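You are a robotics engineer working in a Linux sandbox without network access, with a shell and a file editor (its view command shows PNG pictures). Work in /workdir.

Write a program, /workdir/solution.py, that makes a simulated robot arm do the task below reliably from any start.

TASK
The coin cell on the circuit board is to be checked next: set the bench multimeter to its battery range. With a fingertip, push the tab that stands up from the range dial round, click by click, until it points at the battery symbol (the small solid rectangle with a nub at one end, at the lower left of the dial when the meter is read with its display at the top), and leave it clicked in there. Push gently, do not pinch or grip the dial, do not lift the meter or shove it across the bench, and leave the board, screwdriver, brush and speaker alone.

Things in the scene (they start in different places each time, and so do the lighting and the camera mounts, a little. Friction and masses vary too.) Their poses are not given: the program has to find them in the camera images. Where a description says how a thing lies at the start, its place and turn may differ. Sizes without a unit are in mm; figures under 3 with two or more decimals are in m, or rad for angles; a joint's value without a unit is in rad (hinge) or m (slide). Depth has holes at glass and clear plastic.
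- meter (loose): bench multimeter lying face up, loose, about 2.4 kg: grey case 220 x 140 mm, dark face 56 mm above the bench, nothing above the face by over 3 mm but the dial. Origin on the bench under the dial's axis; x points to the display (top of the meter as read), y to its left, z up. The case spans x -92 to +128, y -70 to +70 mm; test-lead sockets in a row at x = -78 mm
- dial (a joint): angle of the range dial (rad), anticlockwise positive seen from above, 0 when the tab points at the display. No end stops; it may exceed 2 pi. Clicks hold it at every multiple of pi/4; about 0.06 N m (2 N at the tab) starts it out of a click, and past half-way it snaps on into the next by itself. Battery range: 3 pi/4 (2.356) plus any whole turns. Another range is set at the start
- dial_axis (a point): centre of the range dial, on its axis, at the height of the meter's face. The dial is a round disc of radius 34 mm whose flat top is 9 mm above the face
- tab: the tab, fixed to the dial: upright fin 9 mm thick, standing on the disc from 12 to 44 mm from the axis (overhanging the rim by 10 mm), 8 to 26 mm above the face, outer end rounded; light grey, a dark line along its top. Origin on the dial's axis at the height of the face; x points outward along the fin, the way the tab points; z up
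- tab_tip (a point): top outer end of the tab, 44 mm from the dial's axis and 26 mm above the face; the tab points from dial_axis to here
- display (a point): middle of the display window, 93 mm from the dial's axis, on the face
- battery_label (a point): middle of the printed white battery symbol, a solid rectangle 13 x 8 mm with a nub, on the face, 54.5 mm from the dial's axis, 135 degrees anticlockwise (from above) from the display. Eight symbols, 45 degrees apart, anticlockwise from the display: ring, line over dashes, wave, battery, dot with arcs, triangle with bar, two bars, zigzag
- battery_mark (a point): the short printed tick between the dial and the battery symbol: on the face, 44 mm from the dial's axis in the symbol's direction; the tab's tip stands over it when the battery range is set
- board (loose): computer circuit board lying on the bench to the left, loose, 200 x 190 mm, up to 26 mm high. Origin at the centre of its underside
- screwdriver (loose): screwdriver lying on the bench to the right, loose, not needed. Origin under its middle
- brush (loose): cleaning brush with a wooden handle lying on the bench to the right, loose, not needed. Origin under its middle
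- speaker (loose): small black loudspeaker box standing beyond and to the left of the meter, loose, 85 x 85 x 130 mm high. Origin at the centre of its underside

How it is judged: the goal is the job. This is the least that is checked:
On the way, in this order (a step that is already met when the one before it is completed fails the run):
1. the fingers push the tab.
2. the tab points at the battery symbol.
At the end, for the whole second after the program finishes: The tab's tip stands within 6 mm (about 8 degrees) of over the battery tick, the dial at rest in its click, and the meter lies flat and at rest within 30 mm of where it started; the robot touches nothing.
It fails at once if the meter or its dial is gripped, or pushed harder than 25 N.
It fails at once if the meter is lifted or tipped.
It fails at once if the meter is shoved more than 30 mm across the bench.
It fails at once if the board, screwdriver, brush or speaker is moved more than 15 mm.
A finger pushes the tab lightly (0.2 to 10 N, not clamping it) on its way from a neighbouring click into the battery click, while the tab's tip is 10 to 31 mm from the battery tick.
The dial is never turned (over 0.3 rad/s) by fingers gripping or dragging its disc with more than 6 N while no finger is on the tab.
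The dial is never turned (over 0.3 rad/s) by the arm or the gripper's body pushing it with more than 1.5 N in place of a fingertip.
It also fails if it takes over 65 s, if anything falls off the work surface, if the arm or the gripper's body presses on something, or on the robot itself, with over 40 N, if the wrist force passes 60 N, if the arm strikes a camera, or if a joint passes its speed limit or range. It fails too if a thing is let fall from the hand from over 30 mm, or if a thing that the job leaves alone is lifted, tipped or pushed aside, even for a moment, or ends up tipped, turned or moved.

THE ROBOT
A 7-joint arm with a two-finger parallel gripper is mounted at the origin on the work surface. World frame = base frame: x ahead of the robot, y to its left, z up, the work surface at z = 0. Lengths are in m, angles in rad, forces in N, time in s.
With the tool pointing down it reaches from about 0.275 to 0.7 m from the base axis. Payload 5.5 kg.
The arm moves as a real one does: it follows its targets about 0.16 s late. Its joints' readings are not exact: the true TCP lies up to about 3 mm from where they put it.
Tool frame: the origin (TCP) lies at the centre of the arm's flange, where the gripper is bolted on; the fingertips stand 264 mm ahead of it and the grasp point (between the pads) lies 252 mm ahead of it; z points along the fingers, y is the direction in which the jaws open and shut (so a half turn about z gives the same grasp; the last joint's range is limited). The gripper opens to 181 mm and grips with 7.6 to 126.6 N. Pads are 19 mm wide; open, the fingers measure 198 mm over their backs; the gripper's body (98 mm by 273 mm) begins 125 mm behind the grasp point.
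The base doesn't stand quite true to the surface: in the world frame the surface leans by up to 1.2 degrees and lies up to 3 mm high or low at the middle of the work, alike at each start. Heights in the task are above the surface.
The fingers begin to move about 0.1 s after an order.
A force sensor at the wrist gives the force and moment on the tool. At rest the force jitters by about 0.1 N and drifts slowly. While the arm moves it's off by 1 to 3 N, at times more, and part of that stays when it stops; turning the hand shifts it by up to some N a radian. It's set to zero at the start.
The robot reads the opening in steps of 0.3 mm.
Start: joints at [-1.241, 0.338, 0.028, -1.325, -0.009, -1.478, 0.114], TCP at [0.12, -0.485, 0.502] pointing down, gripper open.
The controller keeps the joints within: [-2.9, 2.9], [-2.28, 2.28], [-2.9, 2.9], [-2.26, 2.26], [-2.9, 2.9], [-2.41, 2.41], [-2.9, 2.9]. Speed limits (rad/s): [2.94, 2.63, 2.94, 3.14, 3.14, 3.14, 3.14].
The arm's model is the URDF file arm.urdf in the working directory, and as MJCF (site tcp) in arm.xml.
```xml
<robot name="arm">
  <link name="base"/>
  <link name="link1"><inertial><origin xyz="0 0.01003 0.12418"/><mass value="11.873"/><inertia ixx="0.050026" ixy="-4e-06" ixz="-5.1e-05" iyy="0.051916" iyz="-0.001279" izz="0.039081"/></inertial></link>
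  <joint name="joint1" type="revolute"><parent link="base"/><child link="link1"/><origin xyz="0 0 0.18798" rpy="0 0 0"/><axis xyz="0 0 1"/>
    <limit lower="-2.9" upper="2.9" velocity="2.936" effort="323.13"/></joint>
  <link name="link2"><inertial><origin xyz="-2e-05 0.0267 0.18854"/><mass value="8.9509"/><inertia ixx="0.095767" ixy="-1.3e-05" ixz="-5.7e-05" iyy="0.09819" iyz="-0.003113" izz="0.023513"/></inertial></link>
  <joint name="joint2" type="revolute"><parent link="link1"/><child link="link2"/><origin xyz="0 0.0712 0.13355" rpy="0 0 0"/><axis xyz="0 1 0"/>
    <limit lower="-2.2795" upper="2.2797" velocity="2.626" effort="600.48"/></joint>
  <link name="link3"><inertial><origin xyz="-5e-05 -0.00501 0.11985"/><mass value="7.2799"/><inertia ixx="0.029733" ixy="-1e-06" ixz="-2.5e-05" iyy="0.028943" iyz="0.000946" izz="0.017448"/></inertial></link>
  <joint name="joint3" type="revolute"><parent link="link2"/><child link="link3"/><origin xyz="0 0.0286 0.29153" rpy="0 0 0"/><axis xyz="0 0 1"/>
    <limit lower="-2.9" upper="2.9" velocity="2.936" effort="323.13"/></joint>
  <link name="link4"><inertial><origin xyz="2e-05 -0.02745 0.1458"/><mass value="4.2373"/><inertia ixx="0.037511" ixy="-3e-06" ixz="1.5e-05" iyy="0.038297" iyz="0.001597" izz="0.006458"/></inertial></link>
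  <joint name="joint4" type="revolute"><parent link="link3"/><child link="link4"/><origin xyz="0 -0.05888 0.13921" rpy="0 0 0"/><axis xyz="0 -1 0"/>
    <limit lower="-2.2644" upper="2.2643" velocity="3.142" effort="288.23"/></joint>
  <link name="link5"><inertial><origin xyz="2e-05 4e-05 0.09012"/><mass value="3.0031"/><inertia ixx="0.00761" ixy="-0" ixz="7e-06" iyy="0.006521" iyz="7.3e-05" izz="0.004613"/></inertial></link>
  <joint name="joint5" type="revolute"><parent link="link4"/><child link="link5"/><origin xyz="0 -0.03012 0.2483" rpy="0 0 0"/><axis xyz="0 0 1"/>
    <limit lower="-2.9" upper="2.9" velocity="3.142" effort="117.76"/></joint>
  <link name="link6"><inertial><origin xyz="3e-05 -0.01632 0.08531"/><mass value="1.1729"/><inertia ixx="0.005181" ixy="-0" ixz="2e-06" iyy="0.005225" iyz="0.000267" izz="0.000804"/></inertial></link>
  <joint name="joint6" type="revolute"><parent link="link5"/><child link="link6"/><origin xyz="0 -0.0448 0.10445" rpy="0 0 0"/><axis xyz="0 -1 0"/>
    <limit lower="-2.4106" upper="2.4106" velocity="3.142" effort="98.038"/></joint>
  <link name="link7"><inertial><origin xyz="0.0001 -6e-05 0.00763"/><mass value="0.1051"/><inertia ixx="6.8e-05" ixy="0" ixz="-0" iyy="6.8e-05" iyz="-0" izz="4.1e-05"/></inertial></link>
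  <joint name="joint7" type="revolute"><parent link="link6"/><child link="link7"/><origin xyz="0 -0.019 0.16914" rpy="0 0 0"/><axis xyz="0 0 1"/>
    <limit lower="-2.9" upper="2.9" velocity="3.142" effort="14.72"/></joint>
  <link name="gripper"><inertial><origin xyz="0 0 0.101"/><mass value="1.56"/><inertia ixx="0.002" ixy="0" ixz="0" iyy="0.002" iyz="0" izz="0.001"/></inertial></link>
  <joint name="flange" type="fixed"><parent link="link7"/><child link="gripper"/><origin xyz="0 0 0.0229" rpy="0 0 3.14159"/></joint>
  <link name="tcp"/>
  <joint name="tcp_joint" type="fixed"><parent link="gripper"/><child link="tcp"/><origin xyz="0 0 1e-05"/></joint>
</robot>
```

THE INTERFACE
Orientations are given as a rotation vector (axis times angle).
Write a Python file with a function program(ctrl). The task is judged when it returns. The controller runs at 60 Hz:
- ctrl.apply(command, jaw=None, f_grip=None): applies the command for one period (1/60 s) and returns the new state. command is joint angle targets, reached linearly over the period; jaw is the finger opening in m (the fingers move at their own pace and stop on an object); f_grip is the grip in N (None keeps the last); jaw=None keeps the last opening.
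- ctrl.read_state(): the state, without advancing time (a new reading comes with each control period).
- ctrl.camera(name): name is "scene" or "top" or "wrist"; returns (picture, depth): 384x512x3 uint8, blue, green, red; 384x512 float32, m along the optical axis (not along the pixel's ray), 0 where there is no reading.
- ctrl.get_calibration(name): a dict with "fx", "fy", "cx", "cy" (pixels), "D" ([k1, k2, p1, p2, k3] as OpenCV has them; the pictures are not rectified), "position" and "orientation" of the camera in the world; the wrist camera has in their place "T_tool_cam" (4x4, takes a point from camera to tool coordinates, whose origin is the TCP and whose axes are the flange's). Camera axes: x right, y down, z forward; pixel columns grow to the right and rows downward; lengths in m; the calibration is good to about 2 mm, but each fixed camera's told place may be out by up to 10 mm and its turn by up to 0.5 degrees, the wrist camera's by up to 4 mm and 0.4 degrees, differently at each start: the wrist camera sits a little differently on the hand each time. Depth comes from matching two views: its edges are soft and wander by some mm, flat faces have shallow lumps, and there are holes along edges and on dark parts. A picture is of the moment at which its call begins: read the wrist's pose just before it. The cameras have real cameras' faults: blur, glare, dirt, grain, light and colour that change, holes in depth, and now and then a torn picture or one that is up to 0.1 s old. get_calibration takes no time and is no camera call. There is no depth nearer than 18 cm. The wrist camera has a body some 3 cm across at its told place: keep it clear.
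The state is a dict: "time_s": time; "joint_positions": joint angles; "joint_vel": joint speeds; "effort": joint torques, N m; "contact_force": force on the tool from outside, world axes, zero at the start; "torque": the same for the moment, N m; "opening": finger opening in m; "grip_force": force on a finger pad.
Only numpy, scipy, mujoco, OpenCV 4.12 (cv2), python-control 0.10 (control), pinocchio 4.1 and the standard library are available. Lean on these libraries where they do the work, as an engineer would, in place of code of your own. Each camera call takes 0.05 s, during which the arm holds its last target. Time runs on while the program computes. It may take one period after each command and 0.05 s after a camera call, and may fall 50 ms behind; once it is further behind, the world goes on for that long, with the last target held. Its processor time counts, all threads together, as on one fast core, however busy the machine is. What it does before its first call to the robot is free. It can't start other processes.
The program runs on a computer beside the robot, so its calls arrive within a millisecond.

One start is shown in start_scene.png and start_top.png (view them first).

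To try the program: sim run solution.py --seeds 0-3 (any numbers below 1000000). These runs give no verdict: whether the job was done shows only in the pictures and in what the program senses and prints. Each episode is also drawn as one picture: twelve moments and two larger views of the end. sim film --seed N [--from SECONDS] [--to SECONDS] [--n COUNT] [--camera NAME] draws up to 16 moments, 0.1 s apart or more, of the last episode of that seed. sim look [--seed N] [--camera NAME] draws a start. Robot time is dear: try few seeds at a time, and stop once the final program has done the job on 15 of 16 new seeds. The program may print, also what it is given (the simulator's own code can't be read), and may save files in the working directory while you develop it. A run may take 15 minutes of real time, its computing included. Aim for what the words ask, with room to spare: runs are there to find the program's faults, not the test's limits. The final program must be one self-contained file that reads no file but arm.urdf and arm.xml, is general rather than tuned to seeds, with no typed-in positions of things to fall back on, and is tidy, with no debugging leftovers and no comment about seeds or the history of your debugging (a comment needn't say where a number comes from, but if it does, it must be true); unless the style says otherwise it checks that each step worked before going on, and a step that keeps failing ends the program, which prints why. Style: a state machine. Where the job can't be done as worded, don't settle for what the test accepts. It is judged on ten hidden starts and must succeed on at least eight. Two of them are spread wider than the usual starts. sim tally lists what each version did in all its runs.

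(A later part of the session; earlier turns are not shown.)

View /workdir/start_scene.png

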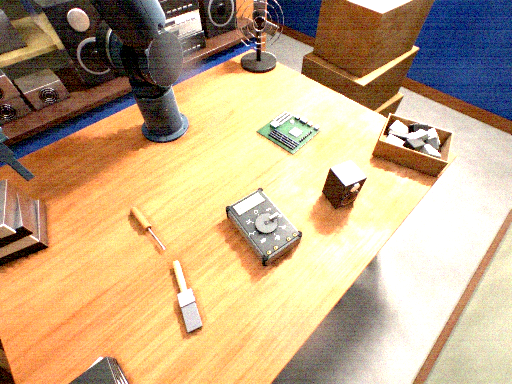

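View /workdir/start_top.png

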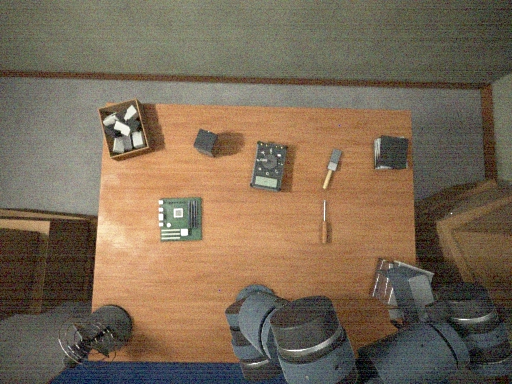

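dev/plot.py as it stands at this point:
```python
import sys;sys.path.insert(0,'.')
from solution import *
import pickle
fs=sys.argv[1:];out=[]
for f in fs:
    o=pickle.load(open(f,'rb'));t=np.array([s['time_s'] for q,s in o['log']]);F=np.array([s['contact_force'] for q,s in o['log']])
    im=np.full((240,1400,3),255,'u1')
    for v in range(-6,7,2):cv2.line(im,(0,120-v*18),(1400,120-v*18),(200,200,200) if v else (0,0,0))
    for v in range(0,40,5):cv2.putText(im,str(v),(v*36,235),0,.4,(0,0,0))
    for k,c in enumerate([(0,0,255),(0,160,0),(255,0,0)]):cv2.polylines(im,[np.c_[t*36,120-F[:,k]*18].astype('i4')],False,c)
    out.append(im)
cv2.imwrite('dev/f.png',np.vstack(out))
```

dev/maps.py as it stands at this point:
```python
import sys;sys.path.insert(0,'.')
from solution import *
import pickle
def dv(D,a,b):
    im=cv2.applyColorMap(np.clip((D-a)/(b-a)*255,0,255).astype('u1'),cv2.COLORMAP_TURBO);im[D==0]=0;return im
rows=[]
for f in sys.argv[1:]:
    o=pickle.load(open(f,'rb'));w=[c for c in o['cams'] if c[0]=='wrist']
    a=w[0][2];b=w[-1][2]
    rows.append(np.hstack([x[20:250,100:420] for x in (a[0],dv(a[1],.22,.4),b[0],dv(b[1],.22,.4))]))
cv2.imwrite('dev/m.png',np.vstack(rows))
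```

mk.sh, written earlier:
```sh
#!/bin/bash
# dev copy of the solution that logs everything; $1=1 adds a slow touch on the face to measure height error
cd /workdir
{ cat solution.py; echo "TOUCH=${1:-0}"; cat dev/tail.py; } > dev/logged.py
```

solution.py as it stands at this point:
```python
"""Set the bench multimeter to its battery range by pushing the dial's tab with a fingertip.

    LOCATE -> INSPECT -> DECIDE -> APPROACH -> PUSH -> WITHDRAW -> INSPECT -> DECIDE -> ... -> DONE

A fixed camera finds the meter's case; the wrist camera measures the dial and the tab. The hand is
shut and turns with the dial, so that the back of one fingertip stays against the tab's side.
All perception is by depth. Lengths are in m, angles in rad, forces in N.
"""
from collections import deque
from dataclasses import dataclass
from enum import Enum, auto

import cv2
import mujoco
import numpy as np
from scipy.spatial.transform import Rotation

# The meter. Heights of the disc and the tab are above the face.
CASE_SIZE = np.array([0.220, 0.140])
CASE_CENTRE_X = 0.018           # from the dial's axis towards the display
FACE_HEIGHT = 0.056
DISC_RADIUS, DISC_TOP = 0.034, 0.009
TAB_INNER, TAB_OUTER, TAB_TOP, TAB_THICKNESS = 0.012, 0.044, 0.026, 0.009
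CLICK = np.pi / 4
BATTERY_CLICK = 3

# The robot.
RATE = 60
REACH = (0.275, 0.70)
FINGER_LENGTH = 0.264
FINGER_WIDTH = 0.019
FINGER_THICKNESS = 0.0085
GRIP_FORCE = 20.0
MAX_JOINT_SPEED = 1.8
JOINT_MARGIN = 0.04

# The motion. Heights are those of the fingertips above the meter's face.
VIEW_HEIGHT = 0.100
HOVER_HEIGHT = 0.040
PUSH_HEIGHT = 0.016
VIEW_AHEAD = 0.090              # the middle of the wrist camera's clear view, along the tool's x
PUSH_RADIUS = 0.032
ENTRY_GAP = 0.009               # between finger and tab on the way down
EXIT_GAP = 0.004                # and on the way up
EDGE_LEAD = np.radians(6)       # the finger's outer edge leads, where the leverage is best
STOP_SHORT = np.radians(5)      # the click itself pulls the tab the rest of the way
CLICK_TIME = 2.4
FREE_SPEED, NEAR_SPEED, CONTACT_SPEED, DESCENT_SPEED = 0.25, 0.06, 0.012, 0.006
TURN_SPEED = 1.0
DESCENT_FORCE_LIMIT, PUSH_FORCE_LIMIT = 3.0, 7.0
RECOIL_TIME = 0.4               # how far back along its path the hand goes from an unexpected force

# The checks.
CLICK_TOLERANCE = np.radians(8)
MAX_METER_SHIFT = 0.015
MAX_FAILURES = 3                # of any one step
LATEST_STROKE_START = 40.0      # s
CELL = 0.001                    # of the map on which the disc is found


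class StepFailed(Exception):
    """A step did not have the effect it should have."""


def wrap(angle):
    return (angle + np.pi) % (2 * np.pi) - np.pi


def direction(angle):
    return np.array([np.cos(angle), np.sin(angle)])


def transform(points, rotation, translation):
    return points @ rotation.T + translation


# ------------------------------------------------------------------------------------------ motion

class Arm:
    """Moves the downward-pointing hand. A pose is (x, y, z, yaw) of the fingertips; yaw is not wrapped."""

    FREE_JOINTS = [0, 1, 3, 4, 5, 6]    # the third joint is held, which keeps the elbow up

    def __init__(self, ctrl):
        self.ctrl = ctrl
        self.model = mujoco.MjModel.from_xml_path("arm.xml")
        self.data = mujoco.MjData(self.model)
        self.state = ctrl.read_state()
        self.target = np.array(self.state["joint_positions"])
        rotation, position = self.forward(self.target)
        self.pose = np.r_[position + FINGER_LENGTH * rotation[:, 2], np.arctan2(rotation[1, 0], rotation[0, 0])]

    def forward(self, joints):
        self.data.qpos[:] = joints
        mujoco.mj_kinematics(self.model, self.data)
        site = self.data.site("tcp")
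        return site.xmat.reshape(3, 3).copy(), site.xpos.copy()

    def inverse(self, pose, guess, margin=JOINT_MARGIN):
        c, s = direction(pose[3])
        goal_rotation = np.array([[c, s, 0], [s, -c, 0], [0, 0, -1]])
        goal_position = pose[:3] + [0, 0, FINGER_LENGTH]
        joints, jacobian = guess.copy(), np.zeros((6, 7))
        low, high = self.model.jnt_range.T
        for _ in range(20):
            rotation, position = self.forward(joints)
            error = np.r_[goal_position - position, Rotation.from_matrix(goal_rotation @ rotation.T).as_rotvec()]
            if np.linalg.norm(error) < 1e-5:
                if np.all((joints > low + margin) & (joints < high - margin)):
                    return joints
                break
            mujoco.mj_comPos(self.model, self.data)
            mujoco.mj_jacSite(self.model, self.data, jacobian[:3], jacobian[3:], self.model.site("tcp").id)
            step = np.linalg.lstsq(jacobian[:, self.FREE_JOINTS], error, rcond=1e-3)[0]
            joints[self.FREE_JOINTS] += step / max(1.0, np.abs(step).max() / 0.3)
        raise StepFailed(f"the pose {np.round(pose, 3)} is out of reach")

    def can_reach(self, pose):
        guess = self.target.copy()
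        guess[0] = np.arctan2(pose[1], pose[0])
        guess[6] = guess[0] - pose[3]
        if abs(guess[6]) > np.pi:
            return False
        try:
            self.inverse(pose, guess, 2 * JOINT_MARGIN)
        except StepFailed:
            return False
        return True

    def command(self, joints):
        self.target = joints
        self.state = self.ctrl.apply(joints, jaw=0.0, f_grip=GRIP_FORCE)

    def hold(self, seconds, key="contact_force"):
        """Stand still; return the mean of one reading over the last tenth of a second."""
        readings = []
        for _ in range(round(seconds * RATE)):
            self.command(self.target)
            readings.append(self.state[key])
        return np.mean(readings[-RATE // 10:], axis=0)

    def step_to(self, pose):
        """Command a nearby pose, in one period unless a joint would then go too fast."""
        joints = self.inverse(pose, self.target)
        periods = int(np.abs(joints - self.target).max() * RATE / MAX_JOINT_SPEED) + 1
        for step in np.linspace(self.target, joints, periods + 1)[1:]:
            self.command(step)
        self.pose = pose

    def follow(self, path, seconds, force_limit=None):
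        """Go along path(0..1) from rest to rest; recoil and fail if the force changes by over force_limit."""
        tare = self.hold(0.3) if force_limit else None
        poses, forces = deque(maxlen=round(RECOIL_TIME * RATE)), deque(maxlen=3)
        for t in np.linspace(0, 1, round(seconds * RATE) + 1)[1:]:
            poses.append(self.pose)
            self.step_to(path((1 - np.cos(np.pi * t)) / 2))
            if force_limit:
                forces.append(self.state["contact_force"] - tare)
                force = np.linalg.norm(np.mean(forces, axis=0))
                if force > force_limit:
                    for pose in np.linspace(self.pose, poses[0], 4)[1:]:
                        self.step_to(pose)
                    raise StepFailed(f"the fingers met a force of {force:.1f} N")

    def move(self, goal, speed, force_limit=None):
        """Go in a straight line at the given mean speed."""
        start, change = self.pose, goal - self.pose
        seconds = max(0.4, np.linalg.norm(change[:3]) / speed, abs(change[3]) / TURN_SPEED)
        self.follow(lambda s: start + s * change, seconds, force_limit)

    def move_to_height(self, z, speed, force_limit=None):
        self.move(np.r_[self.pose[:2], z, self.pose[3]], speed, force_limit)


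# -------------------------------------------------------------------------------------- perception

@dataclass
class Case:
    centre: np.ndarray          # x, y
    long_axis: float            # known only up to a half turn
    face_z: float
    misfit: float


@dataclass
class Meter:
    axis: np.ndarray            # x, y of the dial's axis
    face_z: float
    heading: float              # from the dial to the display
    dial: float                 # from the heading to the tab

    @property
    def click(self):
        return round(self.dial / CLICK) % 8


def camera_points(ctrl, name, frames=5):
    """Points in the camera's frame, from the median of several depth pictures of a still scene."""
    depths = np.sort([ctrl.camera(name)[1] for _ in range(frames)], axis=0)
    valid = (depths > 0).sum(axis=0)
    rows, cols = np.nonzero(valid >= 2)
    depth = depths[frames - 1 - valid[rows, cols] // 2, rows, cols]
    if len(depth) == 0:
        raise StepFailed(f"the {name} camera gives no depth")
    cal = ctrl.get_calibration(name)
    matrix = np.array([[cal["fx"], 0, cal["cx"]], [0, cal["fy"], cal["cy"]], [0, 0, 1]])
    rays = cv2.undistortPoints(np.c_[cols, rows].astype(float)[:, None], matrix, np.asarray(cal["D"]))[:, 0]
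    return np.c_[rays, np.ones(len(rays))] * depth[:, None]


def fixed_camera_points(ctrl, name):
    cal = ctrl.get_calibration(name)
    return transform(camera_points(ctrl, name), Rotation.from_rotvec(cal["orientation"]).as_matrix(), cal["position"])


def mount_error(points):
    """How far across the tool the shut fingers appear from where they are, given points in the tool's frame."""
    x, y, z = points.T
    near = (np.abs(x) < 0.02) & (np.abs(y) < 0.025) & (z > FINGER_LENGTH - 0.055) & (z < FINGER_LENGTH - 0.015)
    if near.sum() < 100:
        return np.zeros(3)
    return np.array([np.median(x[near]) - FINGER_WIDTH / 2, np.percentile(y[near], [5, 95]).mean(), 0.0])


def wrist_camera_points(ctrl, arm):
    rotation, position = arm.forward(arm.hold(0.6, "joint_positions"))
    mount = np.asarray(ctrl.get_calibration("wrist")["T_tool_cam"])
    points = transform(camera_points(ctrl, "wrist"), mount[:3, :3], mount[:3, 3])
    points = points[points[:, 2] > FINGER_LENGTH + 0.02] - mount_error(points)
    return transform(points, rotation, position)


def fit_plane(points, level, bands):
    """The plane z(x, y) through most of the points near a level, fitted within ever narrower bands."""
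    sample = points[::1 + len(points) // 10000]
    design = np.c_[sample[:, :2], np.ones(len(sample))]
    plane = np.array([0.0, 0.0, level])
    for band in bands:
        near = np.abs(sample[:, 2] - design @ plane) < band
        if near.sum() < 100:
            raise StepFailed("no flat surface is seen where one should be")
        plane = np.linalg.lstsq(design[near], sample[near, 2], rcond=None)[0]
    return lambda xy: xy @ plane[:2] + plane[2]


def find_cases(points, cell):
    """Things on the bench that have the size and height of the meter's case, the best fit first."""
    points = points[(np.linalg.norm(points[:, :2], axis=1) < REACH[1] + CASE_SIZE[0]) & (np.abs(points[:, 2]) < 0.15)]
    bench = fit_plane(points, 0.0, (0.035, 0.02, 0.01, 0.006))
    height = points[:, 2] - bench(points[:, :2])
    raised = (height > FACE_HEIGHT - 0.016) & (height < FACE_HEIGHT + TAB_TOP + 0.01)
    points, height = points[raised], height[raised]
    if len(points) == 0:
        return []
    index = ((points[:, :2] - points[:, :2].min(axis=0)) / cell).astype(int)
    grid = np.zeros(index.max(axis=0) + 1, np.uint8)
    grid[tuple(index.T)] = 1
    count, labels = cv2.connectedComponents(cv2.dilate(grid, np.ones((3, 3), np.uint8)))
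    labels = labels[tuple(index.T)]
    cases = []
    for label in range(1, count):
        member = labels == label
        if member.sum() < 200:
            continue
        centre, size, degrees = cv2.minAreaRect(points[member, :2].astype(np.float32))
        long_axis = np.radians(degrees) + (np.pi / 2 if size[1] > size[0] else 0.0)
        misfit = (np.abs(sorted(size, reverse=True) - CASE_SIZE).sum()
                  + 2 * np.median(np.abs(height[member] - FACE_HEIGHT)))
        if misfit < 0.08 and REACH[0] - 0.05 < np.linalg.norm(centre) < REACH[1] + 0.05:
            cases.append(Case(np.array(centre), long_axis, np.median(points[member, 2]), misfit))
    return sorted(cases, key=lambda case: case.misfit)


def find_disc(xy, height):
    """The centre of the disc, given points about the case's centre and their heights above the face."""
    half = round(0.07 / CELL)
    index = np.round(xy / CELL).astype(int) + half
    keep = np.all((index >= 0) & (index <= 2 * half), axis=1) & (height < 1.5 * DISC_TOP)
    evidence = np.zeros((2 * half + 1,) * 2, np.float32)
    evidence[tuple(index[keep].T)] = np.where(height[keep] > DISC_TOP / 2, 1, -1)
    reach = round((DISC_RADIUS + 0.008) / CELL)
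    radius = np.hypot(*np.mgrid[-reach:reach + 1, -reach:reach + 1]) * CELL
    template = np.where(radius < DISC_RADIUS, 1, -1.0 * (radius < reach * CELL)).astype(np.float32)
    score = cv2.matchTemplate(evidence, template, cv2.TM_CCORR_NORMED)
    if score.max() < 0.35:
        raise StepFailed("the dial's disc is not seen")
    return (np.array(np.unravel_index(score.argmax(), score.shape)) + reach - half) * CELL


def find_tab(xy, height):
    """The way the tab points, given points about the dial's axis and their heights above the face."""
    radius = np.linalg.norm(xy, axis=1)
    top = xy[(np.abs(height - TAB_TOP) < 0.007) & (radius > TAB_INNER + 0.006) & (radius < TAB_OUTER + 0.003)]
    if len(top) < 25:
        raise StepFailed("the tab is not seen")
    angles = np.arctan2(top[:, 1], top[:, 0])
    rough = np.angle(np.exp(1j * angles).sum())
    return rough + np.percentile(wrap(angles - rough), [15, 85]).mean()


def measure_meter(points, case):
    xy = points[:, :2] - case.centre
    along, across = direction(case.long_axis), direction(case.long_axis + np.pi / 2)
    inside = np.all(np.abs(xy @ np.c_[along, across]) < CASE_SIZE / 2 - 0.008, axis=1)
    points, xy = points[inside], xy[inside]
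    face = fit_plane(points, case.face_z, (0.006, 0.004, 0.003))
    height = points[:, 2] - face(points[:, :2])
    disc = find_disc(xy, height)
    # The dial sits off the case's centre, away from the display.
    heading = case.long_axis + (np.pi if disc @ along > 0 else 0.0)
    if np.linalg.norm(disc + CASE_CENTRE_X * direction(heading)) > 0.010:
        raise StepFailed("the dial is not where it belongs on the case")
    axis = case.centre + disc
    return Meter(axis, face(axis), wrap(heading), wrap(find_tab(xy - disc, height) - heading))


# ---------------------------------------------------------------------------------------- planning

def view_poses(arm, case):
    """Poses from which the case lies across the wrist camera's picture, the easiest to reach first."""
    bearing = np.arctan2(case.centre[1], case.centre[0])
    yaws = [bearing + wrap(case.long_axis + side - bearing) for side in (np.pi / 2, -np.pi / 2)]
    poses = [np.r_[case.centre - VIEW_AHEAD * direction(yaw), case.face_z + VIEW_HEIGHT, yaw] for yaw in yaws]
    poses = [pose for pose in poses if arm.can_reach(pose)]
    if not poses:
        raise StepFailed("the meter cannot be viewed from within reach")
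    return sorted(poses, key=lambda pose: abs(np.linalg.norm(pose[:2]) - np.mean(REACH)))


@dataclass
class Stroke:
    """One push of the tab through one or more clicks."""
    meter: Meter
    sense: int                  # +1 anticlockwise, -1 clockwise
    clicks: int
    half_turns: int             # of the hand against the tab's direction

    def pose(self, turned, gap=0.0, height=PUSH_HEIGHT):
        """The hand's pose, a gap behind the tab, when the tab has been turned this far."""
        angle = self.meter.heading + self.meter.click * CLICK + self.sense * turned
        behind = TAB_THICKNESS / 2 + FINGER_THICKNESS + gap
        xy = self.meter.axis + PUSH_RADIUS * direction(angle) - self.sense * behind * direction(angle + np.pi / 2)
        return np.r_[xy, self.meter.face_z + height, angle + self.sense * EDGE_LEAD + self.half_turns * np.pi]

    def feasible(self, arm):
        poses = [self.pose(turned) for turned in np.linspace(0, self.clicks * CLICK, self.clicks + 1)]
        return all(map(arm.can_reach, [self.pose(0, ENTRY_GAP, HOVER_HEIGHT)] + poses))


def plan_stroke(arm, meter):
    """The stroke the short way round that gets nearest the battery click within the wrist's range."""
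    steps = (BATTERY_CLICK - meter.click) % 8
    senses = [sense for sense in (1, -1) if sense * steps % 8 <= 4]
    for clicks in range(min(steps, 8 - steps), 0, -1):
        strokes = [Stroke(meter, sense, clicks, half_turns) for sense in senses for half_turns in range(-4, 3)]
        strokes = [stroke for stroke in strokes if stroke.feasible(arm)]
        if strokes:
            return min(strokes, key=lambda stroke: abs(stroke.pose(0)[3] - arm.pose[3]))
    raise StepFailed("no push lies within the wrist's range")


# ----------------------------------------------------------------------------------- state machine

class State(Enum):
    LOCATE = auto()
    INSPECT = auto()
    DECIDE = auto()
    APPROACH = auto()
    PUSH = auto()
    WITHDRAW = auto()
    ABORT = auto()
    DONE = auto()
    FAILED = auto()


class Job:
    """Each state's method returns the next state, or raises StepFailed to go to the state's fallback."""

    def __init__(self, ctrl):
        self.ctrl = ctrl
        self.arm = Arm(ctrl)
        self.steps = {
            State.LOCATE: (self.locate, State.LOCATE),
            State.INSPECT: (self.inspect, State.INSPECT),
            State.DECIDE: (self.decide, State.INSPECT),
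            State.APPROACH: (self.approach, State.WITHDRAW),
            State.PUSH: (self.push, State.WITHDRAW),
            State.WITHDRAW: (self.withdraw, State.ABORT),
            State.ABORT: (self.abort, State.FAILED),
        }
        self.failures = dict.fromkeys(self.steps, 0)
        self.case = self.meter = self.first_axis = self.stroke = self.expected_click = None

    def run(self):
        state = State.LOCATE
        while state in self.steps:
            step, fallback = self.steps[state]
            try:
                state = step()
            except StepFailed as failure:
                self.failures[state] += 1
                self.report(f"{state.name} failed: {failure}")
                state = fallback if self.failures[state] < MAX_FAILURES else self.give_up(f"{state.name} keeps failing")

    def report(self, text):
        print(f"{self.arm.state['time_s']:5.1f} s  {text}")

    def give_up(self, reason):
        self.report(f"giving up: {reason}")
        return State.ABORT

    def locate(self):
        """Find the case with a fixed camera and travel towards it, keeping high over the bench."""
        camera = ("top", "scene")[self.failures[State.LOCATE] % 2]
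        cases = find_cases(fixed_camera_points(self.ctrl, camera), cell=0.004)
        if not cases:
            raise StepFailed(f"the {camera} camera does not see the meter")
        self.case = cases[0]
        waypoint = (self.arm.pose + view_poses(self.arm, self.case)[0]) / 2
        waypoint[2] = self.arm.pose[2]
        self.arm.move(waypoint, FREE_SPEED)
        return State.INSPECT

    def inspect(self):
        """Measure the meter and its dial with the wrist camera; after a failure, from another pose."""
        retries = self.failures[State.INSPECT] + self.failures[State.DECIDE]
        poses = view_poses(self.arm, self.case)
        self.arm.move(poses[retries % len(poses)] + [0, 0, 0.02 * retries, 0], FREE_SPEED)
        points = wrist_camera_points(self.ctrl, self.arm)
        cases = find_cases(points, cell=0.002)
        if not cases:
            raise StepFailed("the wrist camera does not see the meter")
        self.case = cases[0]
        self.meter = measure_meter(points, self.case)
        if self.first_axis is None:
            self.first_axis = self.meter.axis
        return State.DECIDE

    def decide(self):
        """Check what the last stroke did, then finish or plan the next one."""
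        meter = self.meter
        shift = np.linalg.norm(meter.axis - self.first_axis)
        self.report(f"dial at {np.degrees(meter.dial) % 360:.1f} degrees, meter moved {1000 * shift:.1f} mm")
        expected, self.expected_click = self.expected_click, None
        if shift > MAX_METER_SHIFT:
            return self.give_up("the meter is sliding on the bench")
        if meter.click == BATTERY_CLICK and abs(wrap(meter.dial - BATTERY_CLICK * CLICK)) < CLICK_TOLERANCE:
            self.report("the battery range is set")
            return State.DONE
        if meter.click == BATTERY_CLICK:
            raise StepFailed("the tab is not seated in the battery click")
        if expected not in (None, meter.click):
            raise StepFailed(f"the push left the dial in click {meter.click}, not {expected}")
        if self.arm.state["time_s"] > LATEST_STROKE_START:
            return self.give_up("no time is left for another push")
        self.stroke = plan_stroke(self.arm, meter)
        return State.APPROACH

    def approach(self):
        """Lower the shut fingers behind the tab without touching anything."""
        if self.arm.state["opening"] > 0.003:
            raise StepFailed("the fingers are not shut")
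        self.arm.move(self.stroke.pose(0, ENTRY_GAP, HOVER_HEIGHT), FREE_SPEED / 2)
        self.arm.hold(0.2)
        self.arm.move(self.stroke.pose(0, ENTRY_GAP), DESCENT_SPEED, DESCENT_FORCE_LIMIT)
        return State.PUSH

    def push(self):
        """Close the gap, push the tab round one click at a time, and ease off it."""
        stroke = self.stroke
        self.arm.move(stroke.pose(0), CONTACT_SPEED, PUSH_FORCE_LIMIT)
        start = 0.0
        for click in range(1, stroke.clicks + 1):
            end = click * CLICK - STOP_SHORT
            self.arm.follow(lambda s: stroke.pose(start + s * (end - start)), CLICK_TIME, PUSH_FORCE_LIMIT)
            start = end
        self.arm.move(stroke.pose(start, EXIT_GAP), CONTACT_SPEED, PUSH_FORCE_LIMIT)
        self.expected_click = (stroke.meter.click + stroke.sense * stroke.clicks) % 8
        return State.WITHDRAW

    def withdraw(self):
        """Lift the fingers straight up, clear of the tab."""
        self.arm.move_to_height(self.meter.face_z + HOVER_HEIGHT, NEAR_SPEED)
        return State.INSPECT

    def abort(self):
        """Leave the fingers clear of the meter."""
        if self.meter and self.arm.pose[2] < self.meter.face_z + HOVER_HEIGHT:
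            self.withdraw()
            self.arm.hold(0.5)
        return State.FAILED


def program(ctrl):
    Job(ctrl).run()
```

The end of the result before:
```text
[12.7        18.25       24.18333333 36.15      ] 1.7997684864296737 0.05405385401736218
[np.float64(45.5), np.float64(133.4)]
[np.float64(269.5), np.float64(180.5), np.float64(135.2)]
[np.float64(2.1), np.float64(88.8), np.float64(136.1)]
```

```bash
cd /workdir; rm dev/r_*; dev/mk.sh 1; sim run dev/logged.py --seeds 3-6
dev/mk.sh 0; cp dev/logged.py dev/fault.py; cat >> dev/fault.py <<'E'
_ap=Job.approach
def _approach(self):
    global ENTRY_GAP
    ENTRY_GAP=-0.011 if self.failures[State.APPROACH]==0 and not hasattr(self,'once') else 0.009
    self.once=1
    return _ap(self)
Job.approach=_approach
E
sim run dev/fault.py --seeds 7; python dev/an.py $(ls dev/r_*|head -4); python dev/plot.py dev/r_*;python dev/maps.py dev/r_*
```

View /workdir/dev/m.png

View /workdir/dev/f.png

```text
seed 3: ran (25.9 s)
  peaks (forces smoothed over 0.04 s; joint_speed as a share of its limit): {'wrist_N': 9.2, 'joint_speed': 0.52}
  printed:
       mount [0.7 0.7 0. ]
        [0.5161 0.0195] z 0.0625 head -157.7 misfit 0.010
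      3.6 s  dial at 180.6 degrees, meter moved 0.0 mm
       mount [0.8 0.7 0. ]
        [0.5169 0.0198] z 0.0626 head -157.6 misfit 0.009
     16.2 s  dial at 134.7 degrees, meter moved 0.8 mm
     16.2 s  the battery range is set
       touch: cmd 3.5 read 4.0 settled 3.8 (9 expected) [-2.   0.9  8.8]
    dev/r_215713212.pkl
seed 4: ran (29.32 s)
  peaks (forces smoothed over 0.04 s; joint_speed as a share of its limit): {'wrist_N': 8.6, 'joint_speed': 0.49}
  printed:
       mount [1.7 0.3 0. ]
        [0.5825 0.1094] z 0.0584 head -65.2 misfit 0.011
      3.5 s  dial at 0.0 degrees, meter moved 0.0 mm
       mount [1.7 0.2 0. ]
        [0.5823 0.1085] z 0.0583 head -65.1 misfit 0.009
     21.4 s  dial at 134.7 degrees, meter moved 0.9 mm
     21.4 s  the battery range is set
       touch: cmd 8.6 read 9.2 settled 9.0 (9 expected) [-1.4 -0.6  7.4]
    dev/r_215718075.pkl
seed 5: ran (24.08 s)
  peaks (forces smoothed over 0.04 s; joint_speed as a share of its limit): {'wrist_N': 8.27, 'joint_speed': 0.48}
  printed:
       mount [3.3 1.4 0. ]
        [0.5255 0.1152] z 0.0592 head 133.1 misfit 0.011
      3.5 s  dial at 179.0 degrees, meter moved 0.0 mm
       mount [3.3 1.3 0. ]
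        [0.526  0.1151] z 0.0592 head 133.2 misfit 0.010
     15.9 s  dial at 132.9 degrees, meter moved 0.5 mm
     15.9 s  the battery range is set
       touch: cmd 8.6 read 9.0 settled 8.9 (9 expected) [-1.  -0.1  7.7]
    dev/r_215711809.pkl
seed 6: ran (23.8 s)
  peaks (forces smoothed over 0.04 s; joint_speed as a share of its limit): {'wrist_N': 8.46, 'joint_speed': 0.45}
  printed:
       mount [-0.1  1.4  0. ]
        [ 0.568  -0.1499] z 0.0582 head 115.5 misfit 0.013
      2.8 s  dial at 89.2 degrees, meter moved 0.0 mm
       mount [-0.   1.5  0. ]
        [ 0.5685 -0.1499] z 0.0581 head 115.8 misfit 0.012
     14.4 s  dial at 133.0 degrees, meter moved 0.5 mm
     14.4 s  the battery range is set
       touch: cmd 5.2 read 5.7 settled 5.5 (9 expected) [-0.6  4.4  7.3]
    dev/r_215711878.pkl
seed 3 drawn, picture: /workdir/pics/film_8_3.png
seed 4 drawn, picture: /workdir/pics/film_8_4.png
seed 5 drawn, picture: /workdir/pics/film_8_5.png
seed 6 drawn, picture: /workdir/pics/film_8_6.png
4 run
seed 7: ran (35.88 s, 0.07 s of it while the program computed)
  peaks (forces smoothed over 0.04 s; joint_speed as a share of its limit): {'wrist_N': 12.27, 'joint_speed': 0.53}
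  printed:
       mount [ 0.1 -0.5  0. ]
        [0.5376 0.1353] z 0.0621 head 42.1 misfit 0.011
      4.0 s  dial at 271.0 degrees, meter moved 0.0 mm
     10.6 s  APPROACH failed: the fingers met a force of 4.0 N
       mount [ 0.  -0.4  0. ]
        [0.5373 0.1347] z 0.0619 head 42.8 misfit 0.011
     14.7 s  dial at 272.4 degrees, meter moved 0.6 mm
       mount [ 0.1 -0.5  0. ]
        [0.5373 0.1341] z 0.0618 head 42.3 misfit 0.012
     34.3 s  dial at 133.8 degrees, meter moved 1.2 mm
     34.3 s  the battery range is set
    dev/r_215789242.pkl
seed 7 drawn, picture: /workdir/pics/film_9_7.png
1 run
dev/r_215711809.pkl
  t 10.8 onset lateral 13.5 (13 nominal) radial 32.0  tool-frame push dir -1.0 peak 2.3 world dir [-0.73 -0.68]
dev/r_215711878.pkl
  t 9.7 onset lateral 12.9 (13 nominal) radial 32.4  tool-frame push dir 1.0 peak 2.7 world dir [ 0.43 -0.9 ]
dev/r_215713212.pkl
  t 10.8 onset lateral 13.6 (13 nominal) radial 31.3  tool-frame push dir 1.0 peak 2.6 world dir [ 0.38 -0.92]
dev/r_215718075.pkl
  t 11.0 onset lateral 13.4 (13 nominal) radial 32.2  tool-frame push dir -1.0 peak 2.6 world dir [0.91 0.42]
```

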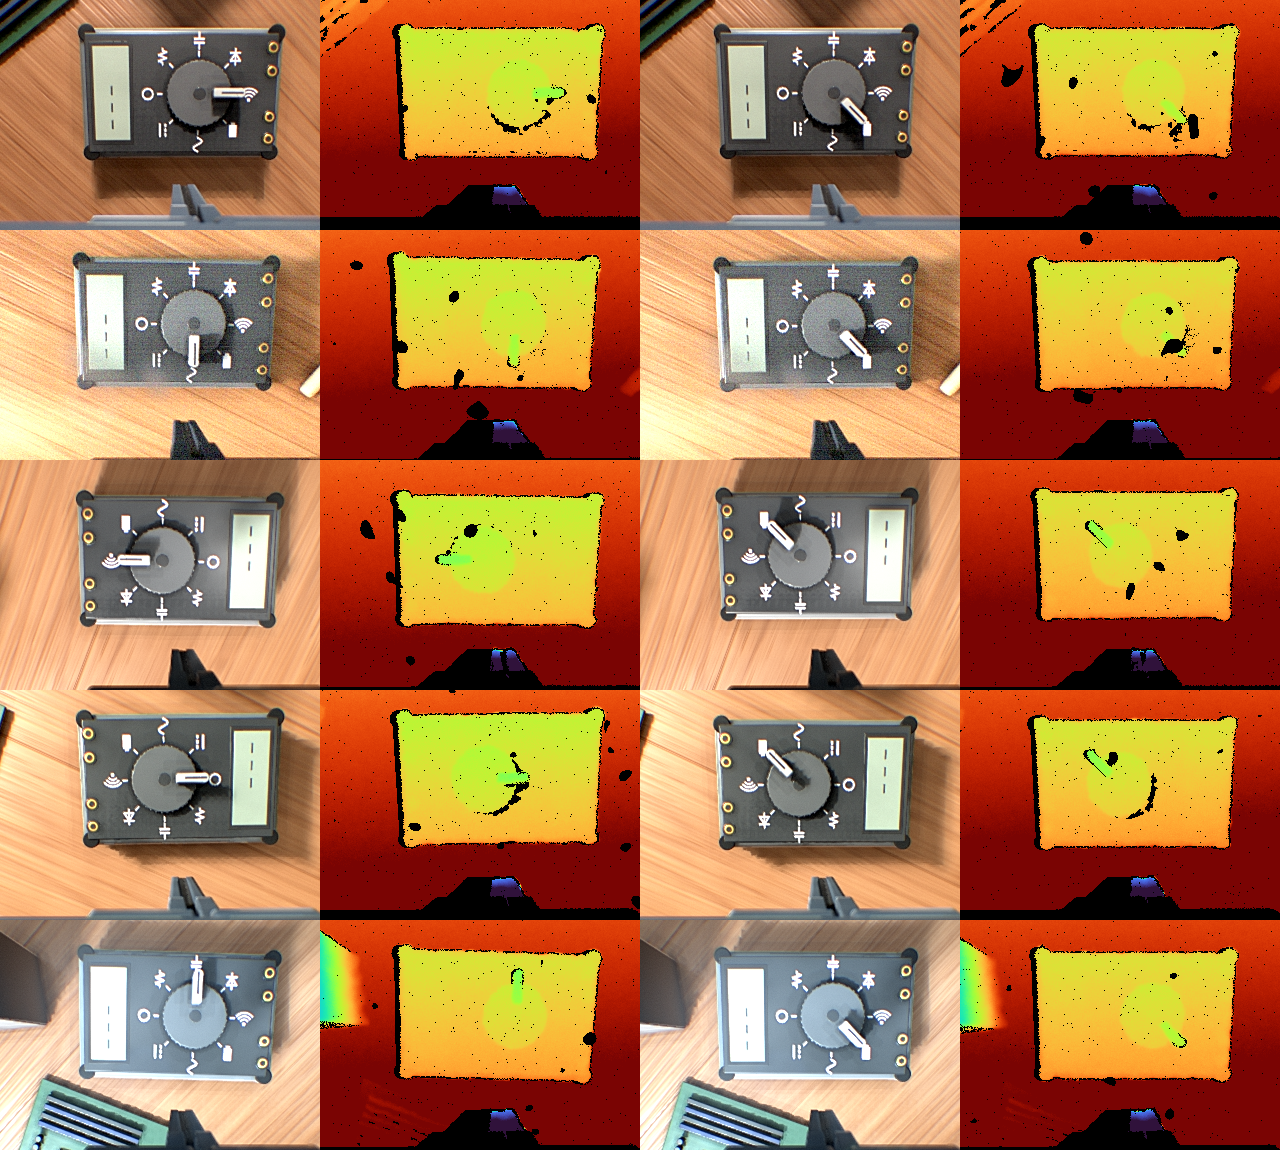

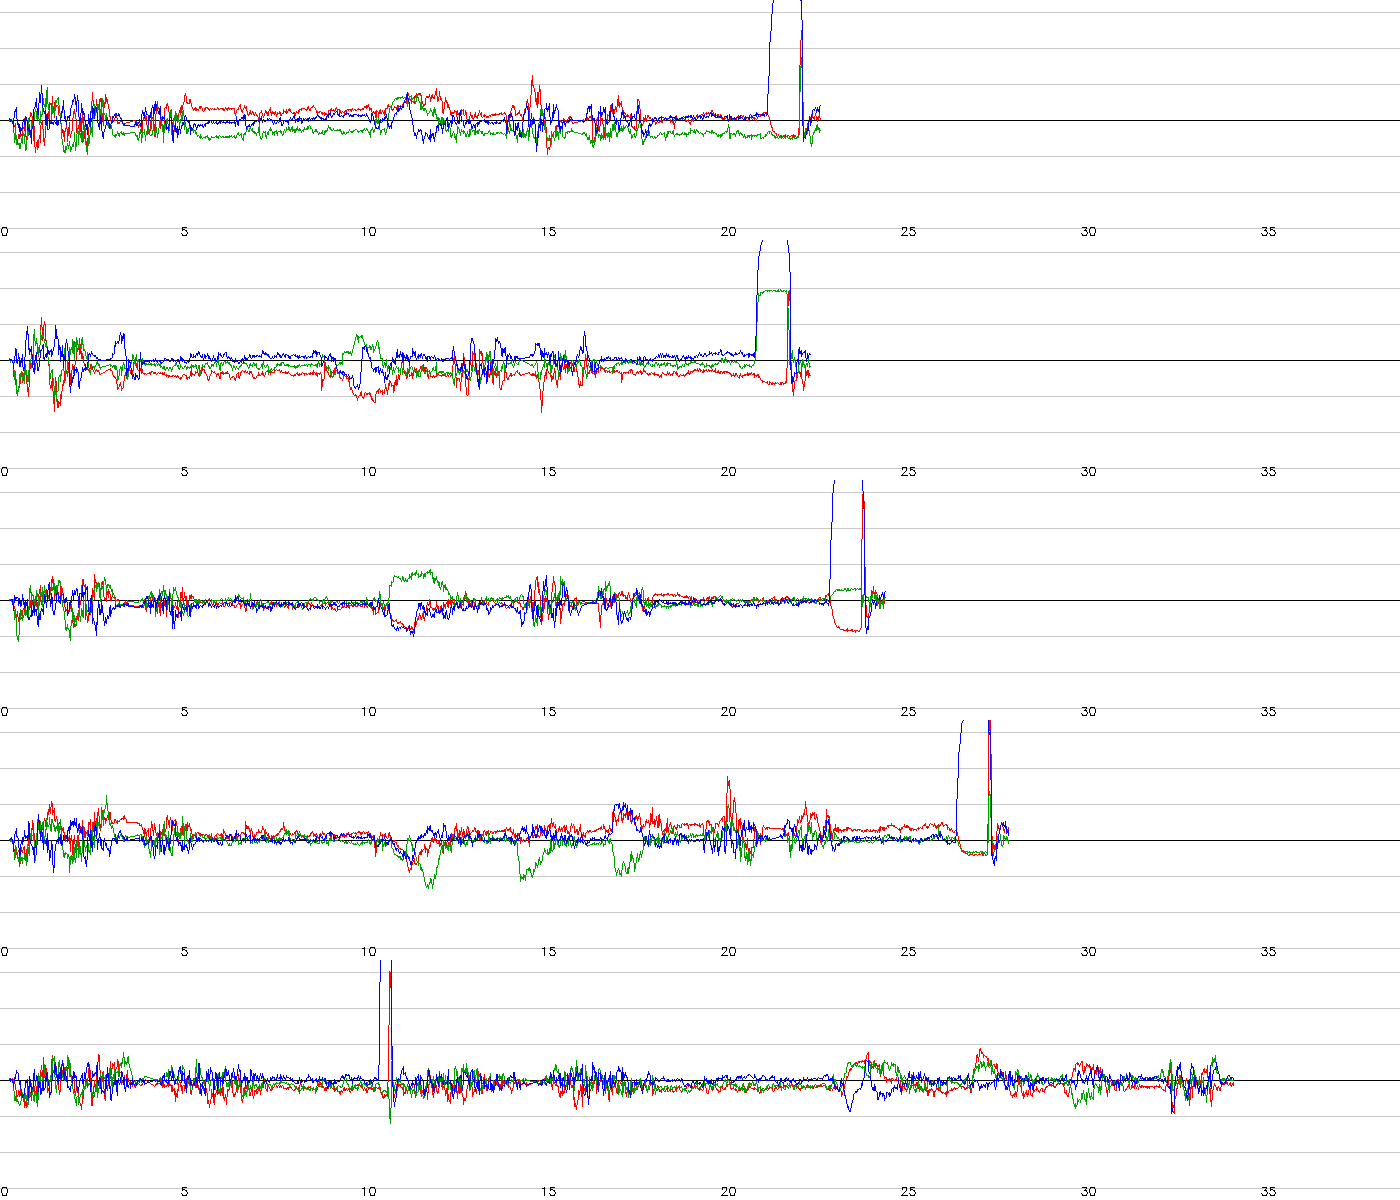

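```bash
cd /workdir; sed -i 's/^PUSH_HEIGHT = 0.016/PUSH_HEIGHT = 0.015/' solution.py; sim run solution.py --seeds 100-107
```

```text
seed 100: ran (17.48 s)
  peaks (forces smoothed over 0.04 s; joint_speed as a share of its limit): {'wrist_N': 2.54, 'joint_speed': 0.41}
  printed:
      3.5 s  dial at 90.4 degrees, meter moved 0.0 mm
     15.9 s  dial at 134.9 degrees, meter moved 1.2 mm
     15.9 s  the battery range is set
seed 101: ran (24.22 s)
  peaks (forces smoothed over 0.04 s; joint_speed as a share of its limit): {'wrist_N': 2.11, 'joint_speed': 0.5}
  printed:
      3.5 s  dial at 271.7 degrees, meter moved 0.0 mm
     22.7 s  dial at 133.3 degrees, meter moved 0.6 mm
     22.7 s  the battery range is set
seed 102: ran (23.08 s)
  peaks (forces smoothed over 0.04 s; joint_speed as a share of its limit): {'wrist_N': 2.55, 'joint_speed': 0.55}
  printed:
      3.5 s  dial at 1.4 degrees, meter moved 0.0 mm
     21.5 s  dial at 133.9 degrees, meter moved 0.9 mm
     21.5 s  the battery range is set
seed 103: ran (25.7 s)
  peaks (forces smoothed over 0.04 s; joint_speed as a share of its limit): {'wrist_N': 2.99, 'joint_speed': 0.51}
  printed:
      4.9 s  dial at 44.2 degrees, meter moved 0.0 mm
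     24.1 s  dial at 136.0 degrees, meter moved 0.9 mm
     24.1 s  the battery range is set
seed 104: ran (23.43 s)
  peaks (forces smoothed over 0.04 s; joint_speed as a share of its limit): {'wrist_N': 2.92, 'joint_speed': 0.54}
  printed:
      3.1 s  dial at 269.3 degrees, meter moved 0.0 mm
     21.9 s  dial at 135.9 degrees, meter moved 0.3 mm
     21.9 s  the battery range is set
seed 105: ran (23.7 s)
  peaks (forces smoothed over 0.04 s; joint_speed as a share of its limit): {'wrist_N': 2.34, 'joint_speed': 0.53}
  printed:
      3.5 s  dial at 270.9 degrees, meter moved 0.0 mm
     22.1 s  dial at 134.8 degrees, meter moved 1.0 mm
     22.1 s  the battery range is set
seed 106: ran (16.52 s)
  peaks (forces smoothed over 0.04 s; joint_speed as a share of its limit): {'wrist_N': 1.89, 'joint_speed': 0.44}
  printed:
      3.1 s  dial at 89.3 degrees, meter moved 0.0 mm
     15.0 s  dial at 132.7 degrees, meter moved 1.4 mm
     15.0 s  the battery range is set
seed 107: ran (26.35 s)
  peaks (forces smoothed over 0.04 s; joint_speed as a share of its limit): {'wrist_N': 3.0, 'joint_speed': 0.53}
  printed:
      3.2 s  dial at 314.0 degrees, meter moved 0.0 mm
     24.8 s  dial at 135.3 degrees, meter moved 0.3 mm
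     24.8 s  the battery range is set
seed 100 drawn, picture: /workdir/pics/film_17_100.png
seed 101 drawn, picture: /workdir/pics/film_17_101.png
seed 102 drawn, picture: /workdir/pics/film_17_102.png
seed 103 drawn, picture: /workdir/pics/film_17_103.png
seed 104 drawn, picture: /workdir/pics/film_17_104.png
seed 105 drawn, picture: /workdir/pics/film_17_105.png
seed 106 drawn, picture: /workdir/pics/film_17_106.png
seed 107 drawn, picture: /workdir/pics/film_17_107.png
8 run
```

```bash
cd /workdir; sim run solution.py --seeds 108-115 | grep -v drawn
python - <<'E'
import cv2,glob,numpy as np
ims=[]
for s in range(100,116):
    im=cv2.imread(glob.glob(f'pics/film_*_{s}.png')[0])[675:975,110:510].copy();cv2.putText(im,str(s),(5,290),0,.7,(0,255,255),2);ims.append(im)
cv2.imwrite('dev/ends.png',np.vstack([np.hstack(ims[i:i+4]) for i in range(0,16,4)]))
E
sim tally
```

View /workdir/dev/ends.png

```text
seed 108: ran (21.85 s)
  peaks (forces smoothed over 0.04 s; joint_speed as a share of its limit): {'wrist_N': 2.6, 'joint_speed': 0.54}
  printed:
      4.2 s  dial at 225.6 degrees, meter moved 0.0 mm
     20.3 s  dial at 134.6 degrees, meter moved 0.5 mm
     20.3 s  the battery range is set
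seed 109: ran (23.35 s)
  peaks (forces smoothed over 0.04 s; joint_speed as a share of its limit): {'wrist_N': 2.26, 'joint_speed': 0.49}
  printed:
      3.7 s  dial at 1.0 degrees, meter moved 0.0 mm
     21.8 s  dial at 135.3 degrees, meter moved 0.9 mm
     21.8 s  the battery range is set
seed 110: ran (21.62 s)
  peaks (forces smoothed over 0.04 s; joint_speed as a share of its limit): {'wrist_N': 2.26, 'joint_speed': 0.48}
  printed:
      3.4 s  dial at 224.7 degrees, meter moved 0.0 mm
     20.1 s  dial at 134.7 degrees, meter moved 0.8 mm
     20.1 s  the battery range is set
seed 111: ran (18.95 s)
  peaks (forces smoothed over 0.04 s; joint_speed as a share of its limit): {'wrist_N': 2.21, 'joint_speed': 0.44}
  printed:
      2.6 s  dial at 45.5 degrees, meter moved 0.0 mm
     17.4 s  dial at 135.6 degrees, meter moved 0.3 mm
     17.4 s  the battery range is set
seed 112: ran (18.32 s)
  peaks (forces smoothed over 0.04 s; joint_speed as a share of its limit): {'wrist_N': 2.18, 'joint_speed': 0.5}
  printed:
      3.6 s  dial at 179.1 degrees, meter moved 0.0 mm
     16.8 s  dial at 134.3 degrees, meter moved 0.6 mm
     16.8 s  the battery range is set
seed 113: ran (28.45 s)
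  peaks (forces smoothed over 0.04 s; joint_speed as a share of its limit): {'wrist_N': 2.52, 'joint_speed': 0.53}
  printed:
      3.6 s  dial at 315.6 degrees, meter moved 0.0 mm
     26.9 s  dial at 135.7 degrees, meter moved 1.0 mm
     26.9 s  the battery range is set
seed 114: ran (22.8 s)
  peaks (forces smoothed over 0.04 s; joint_speed as a share of its limit): {'wrist_N': 2.5, 'joint_speed': 0.46}
  printed:
      3.1 s  dial at 1.4 degrees, meter moved 0.0 mm
     21.2 s  dial at 133.8 degrees, meter moved 0.6 mm
     21.2 s  the battery range is set
seed 115: ran (17.33 s)
  peaks (forces smoothed over 0.04 s; joint_speed as a share of its limit): {'wrist_N': 2.5, 'joint_speed': 0.42}
  printed:
      3.2 s  dial at 180.6 degrees, meter moved 0.0 mm
     15.8 s  dial at 135.6 degrees, meter moved 0.4 mm
     15.8 s  the battery range is set
8 run
version 1, dev/probe.py: 1 runs, on seeds 0; peak wrist force 1 N, highest fall 0 mm, largest shift of a thing to be left alone 0 mm
version 2, dev/logged.py: 3 runs, on seeds 0-2; peak wrist force 10 N, highest fall 0 mm, largest shift of a thing to be left alone 0 mm
version 3, dev/logged.py: 4 runs, on seeds 3-6; peak wrist force 9 N, highest fall 0 mm, largest shift of a thing to be left alone 0 mm
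version 4, dev/fault.py: 1 runs, on seeds 7; peak wrist force 12 N, highest fall 0 mm, largest shift of a thing to be left alone 0 mm
version 5, solution.py as it stands: 16 runs, on seeds 100-115; peak wrist force 3 N, highest fall 0 mm, largest shift of a thing to be left alone 0 mm
```

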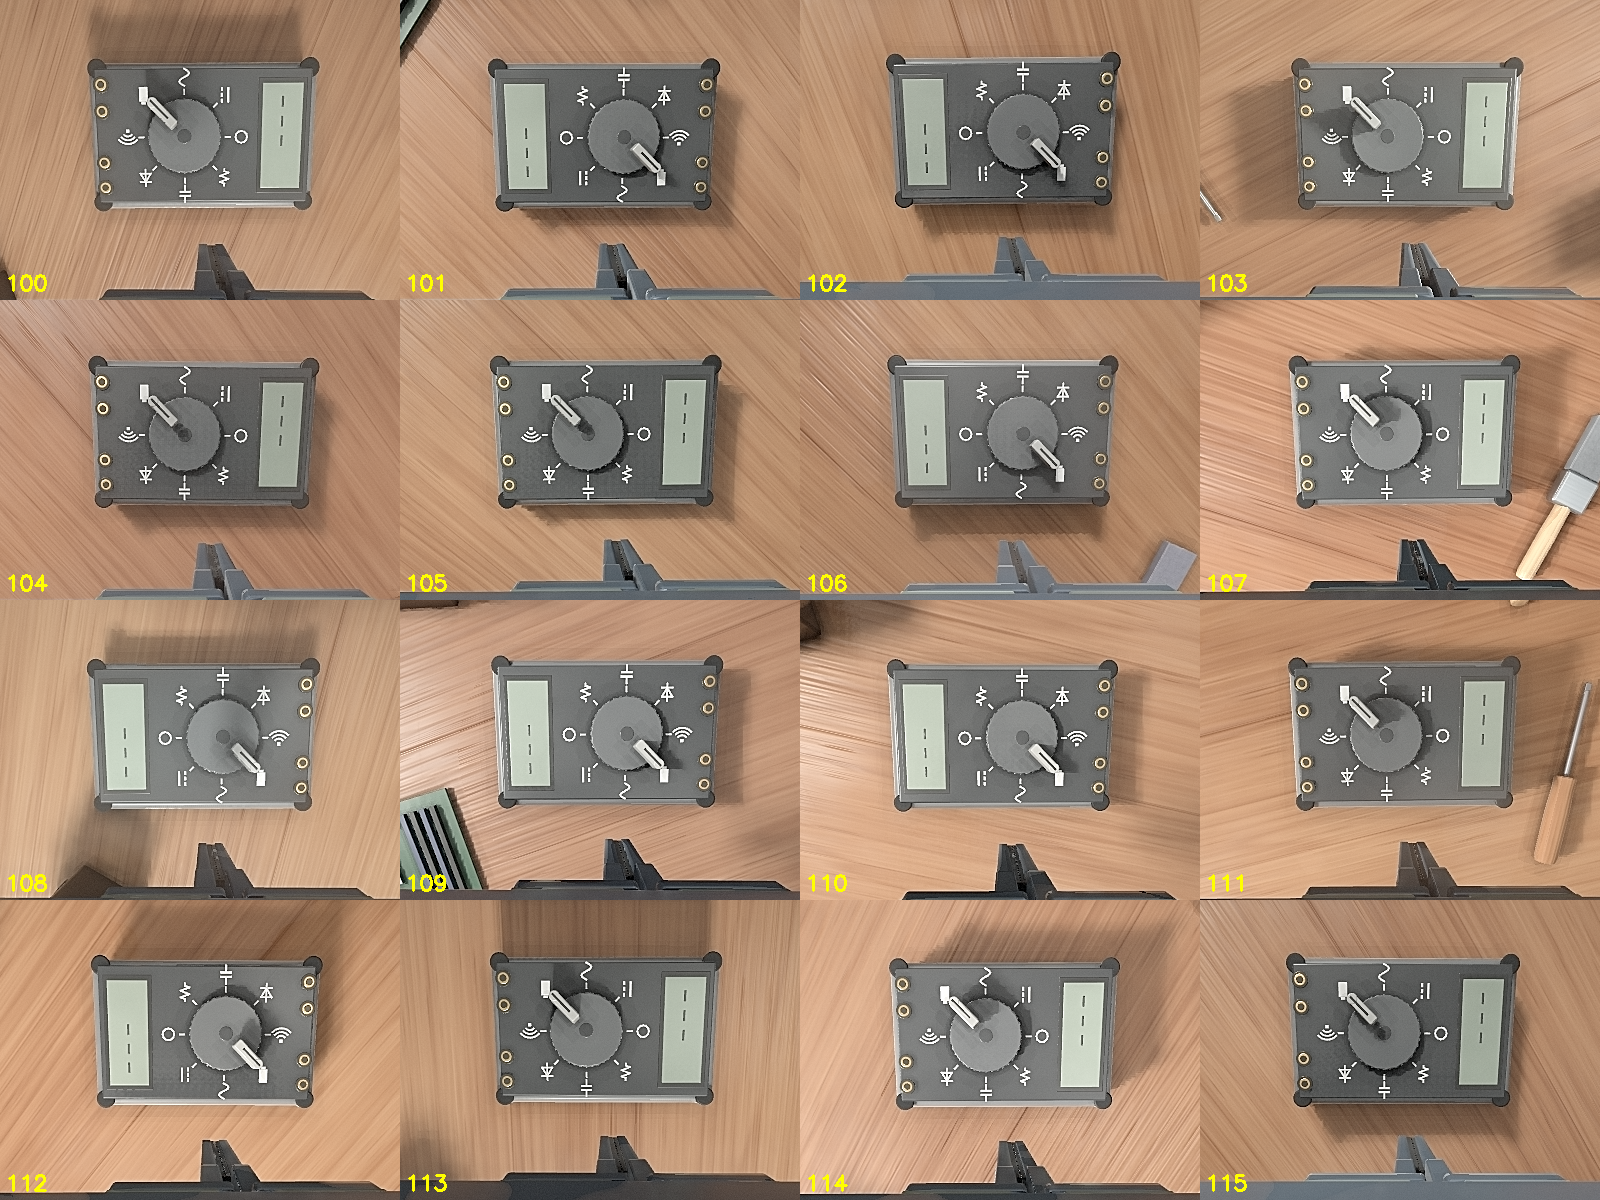

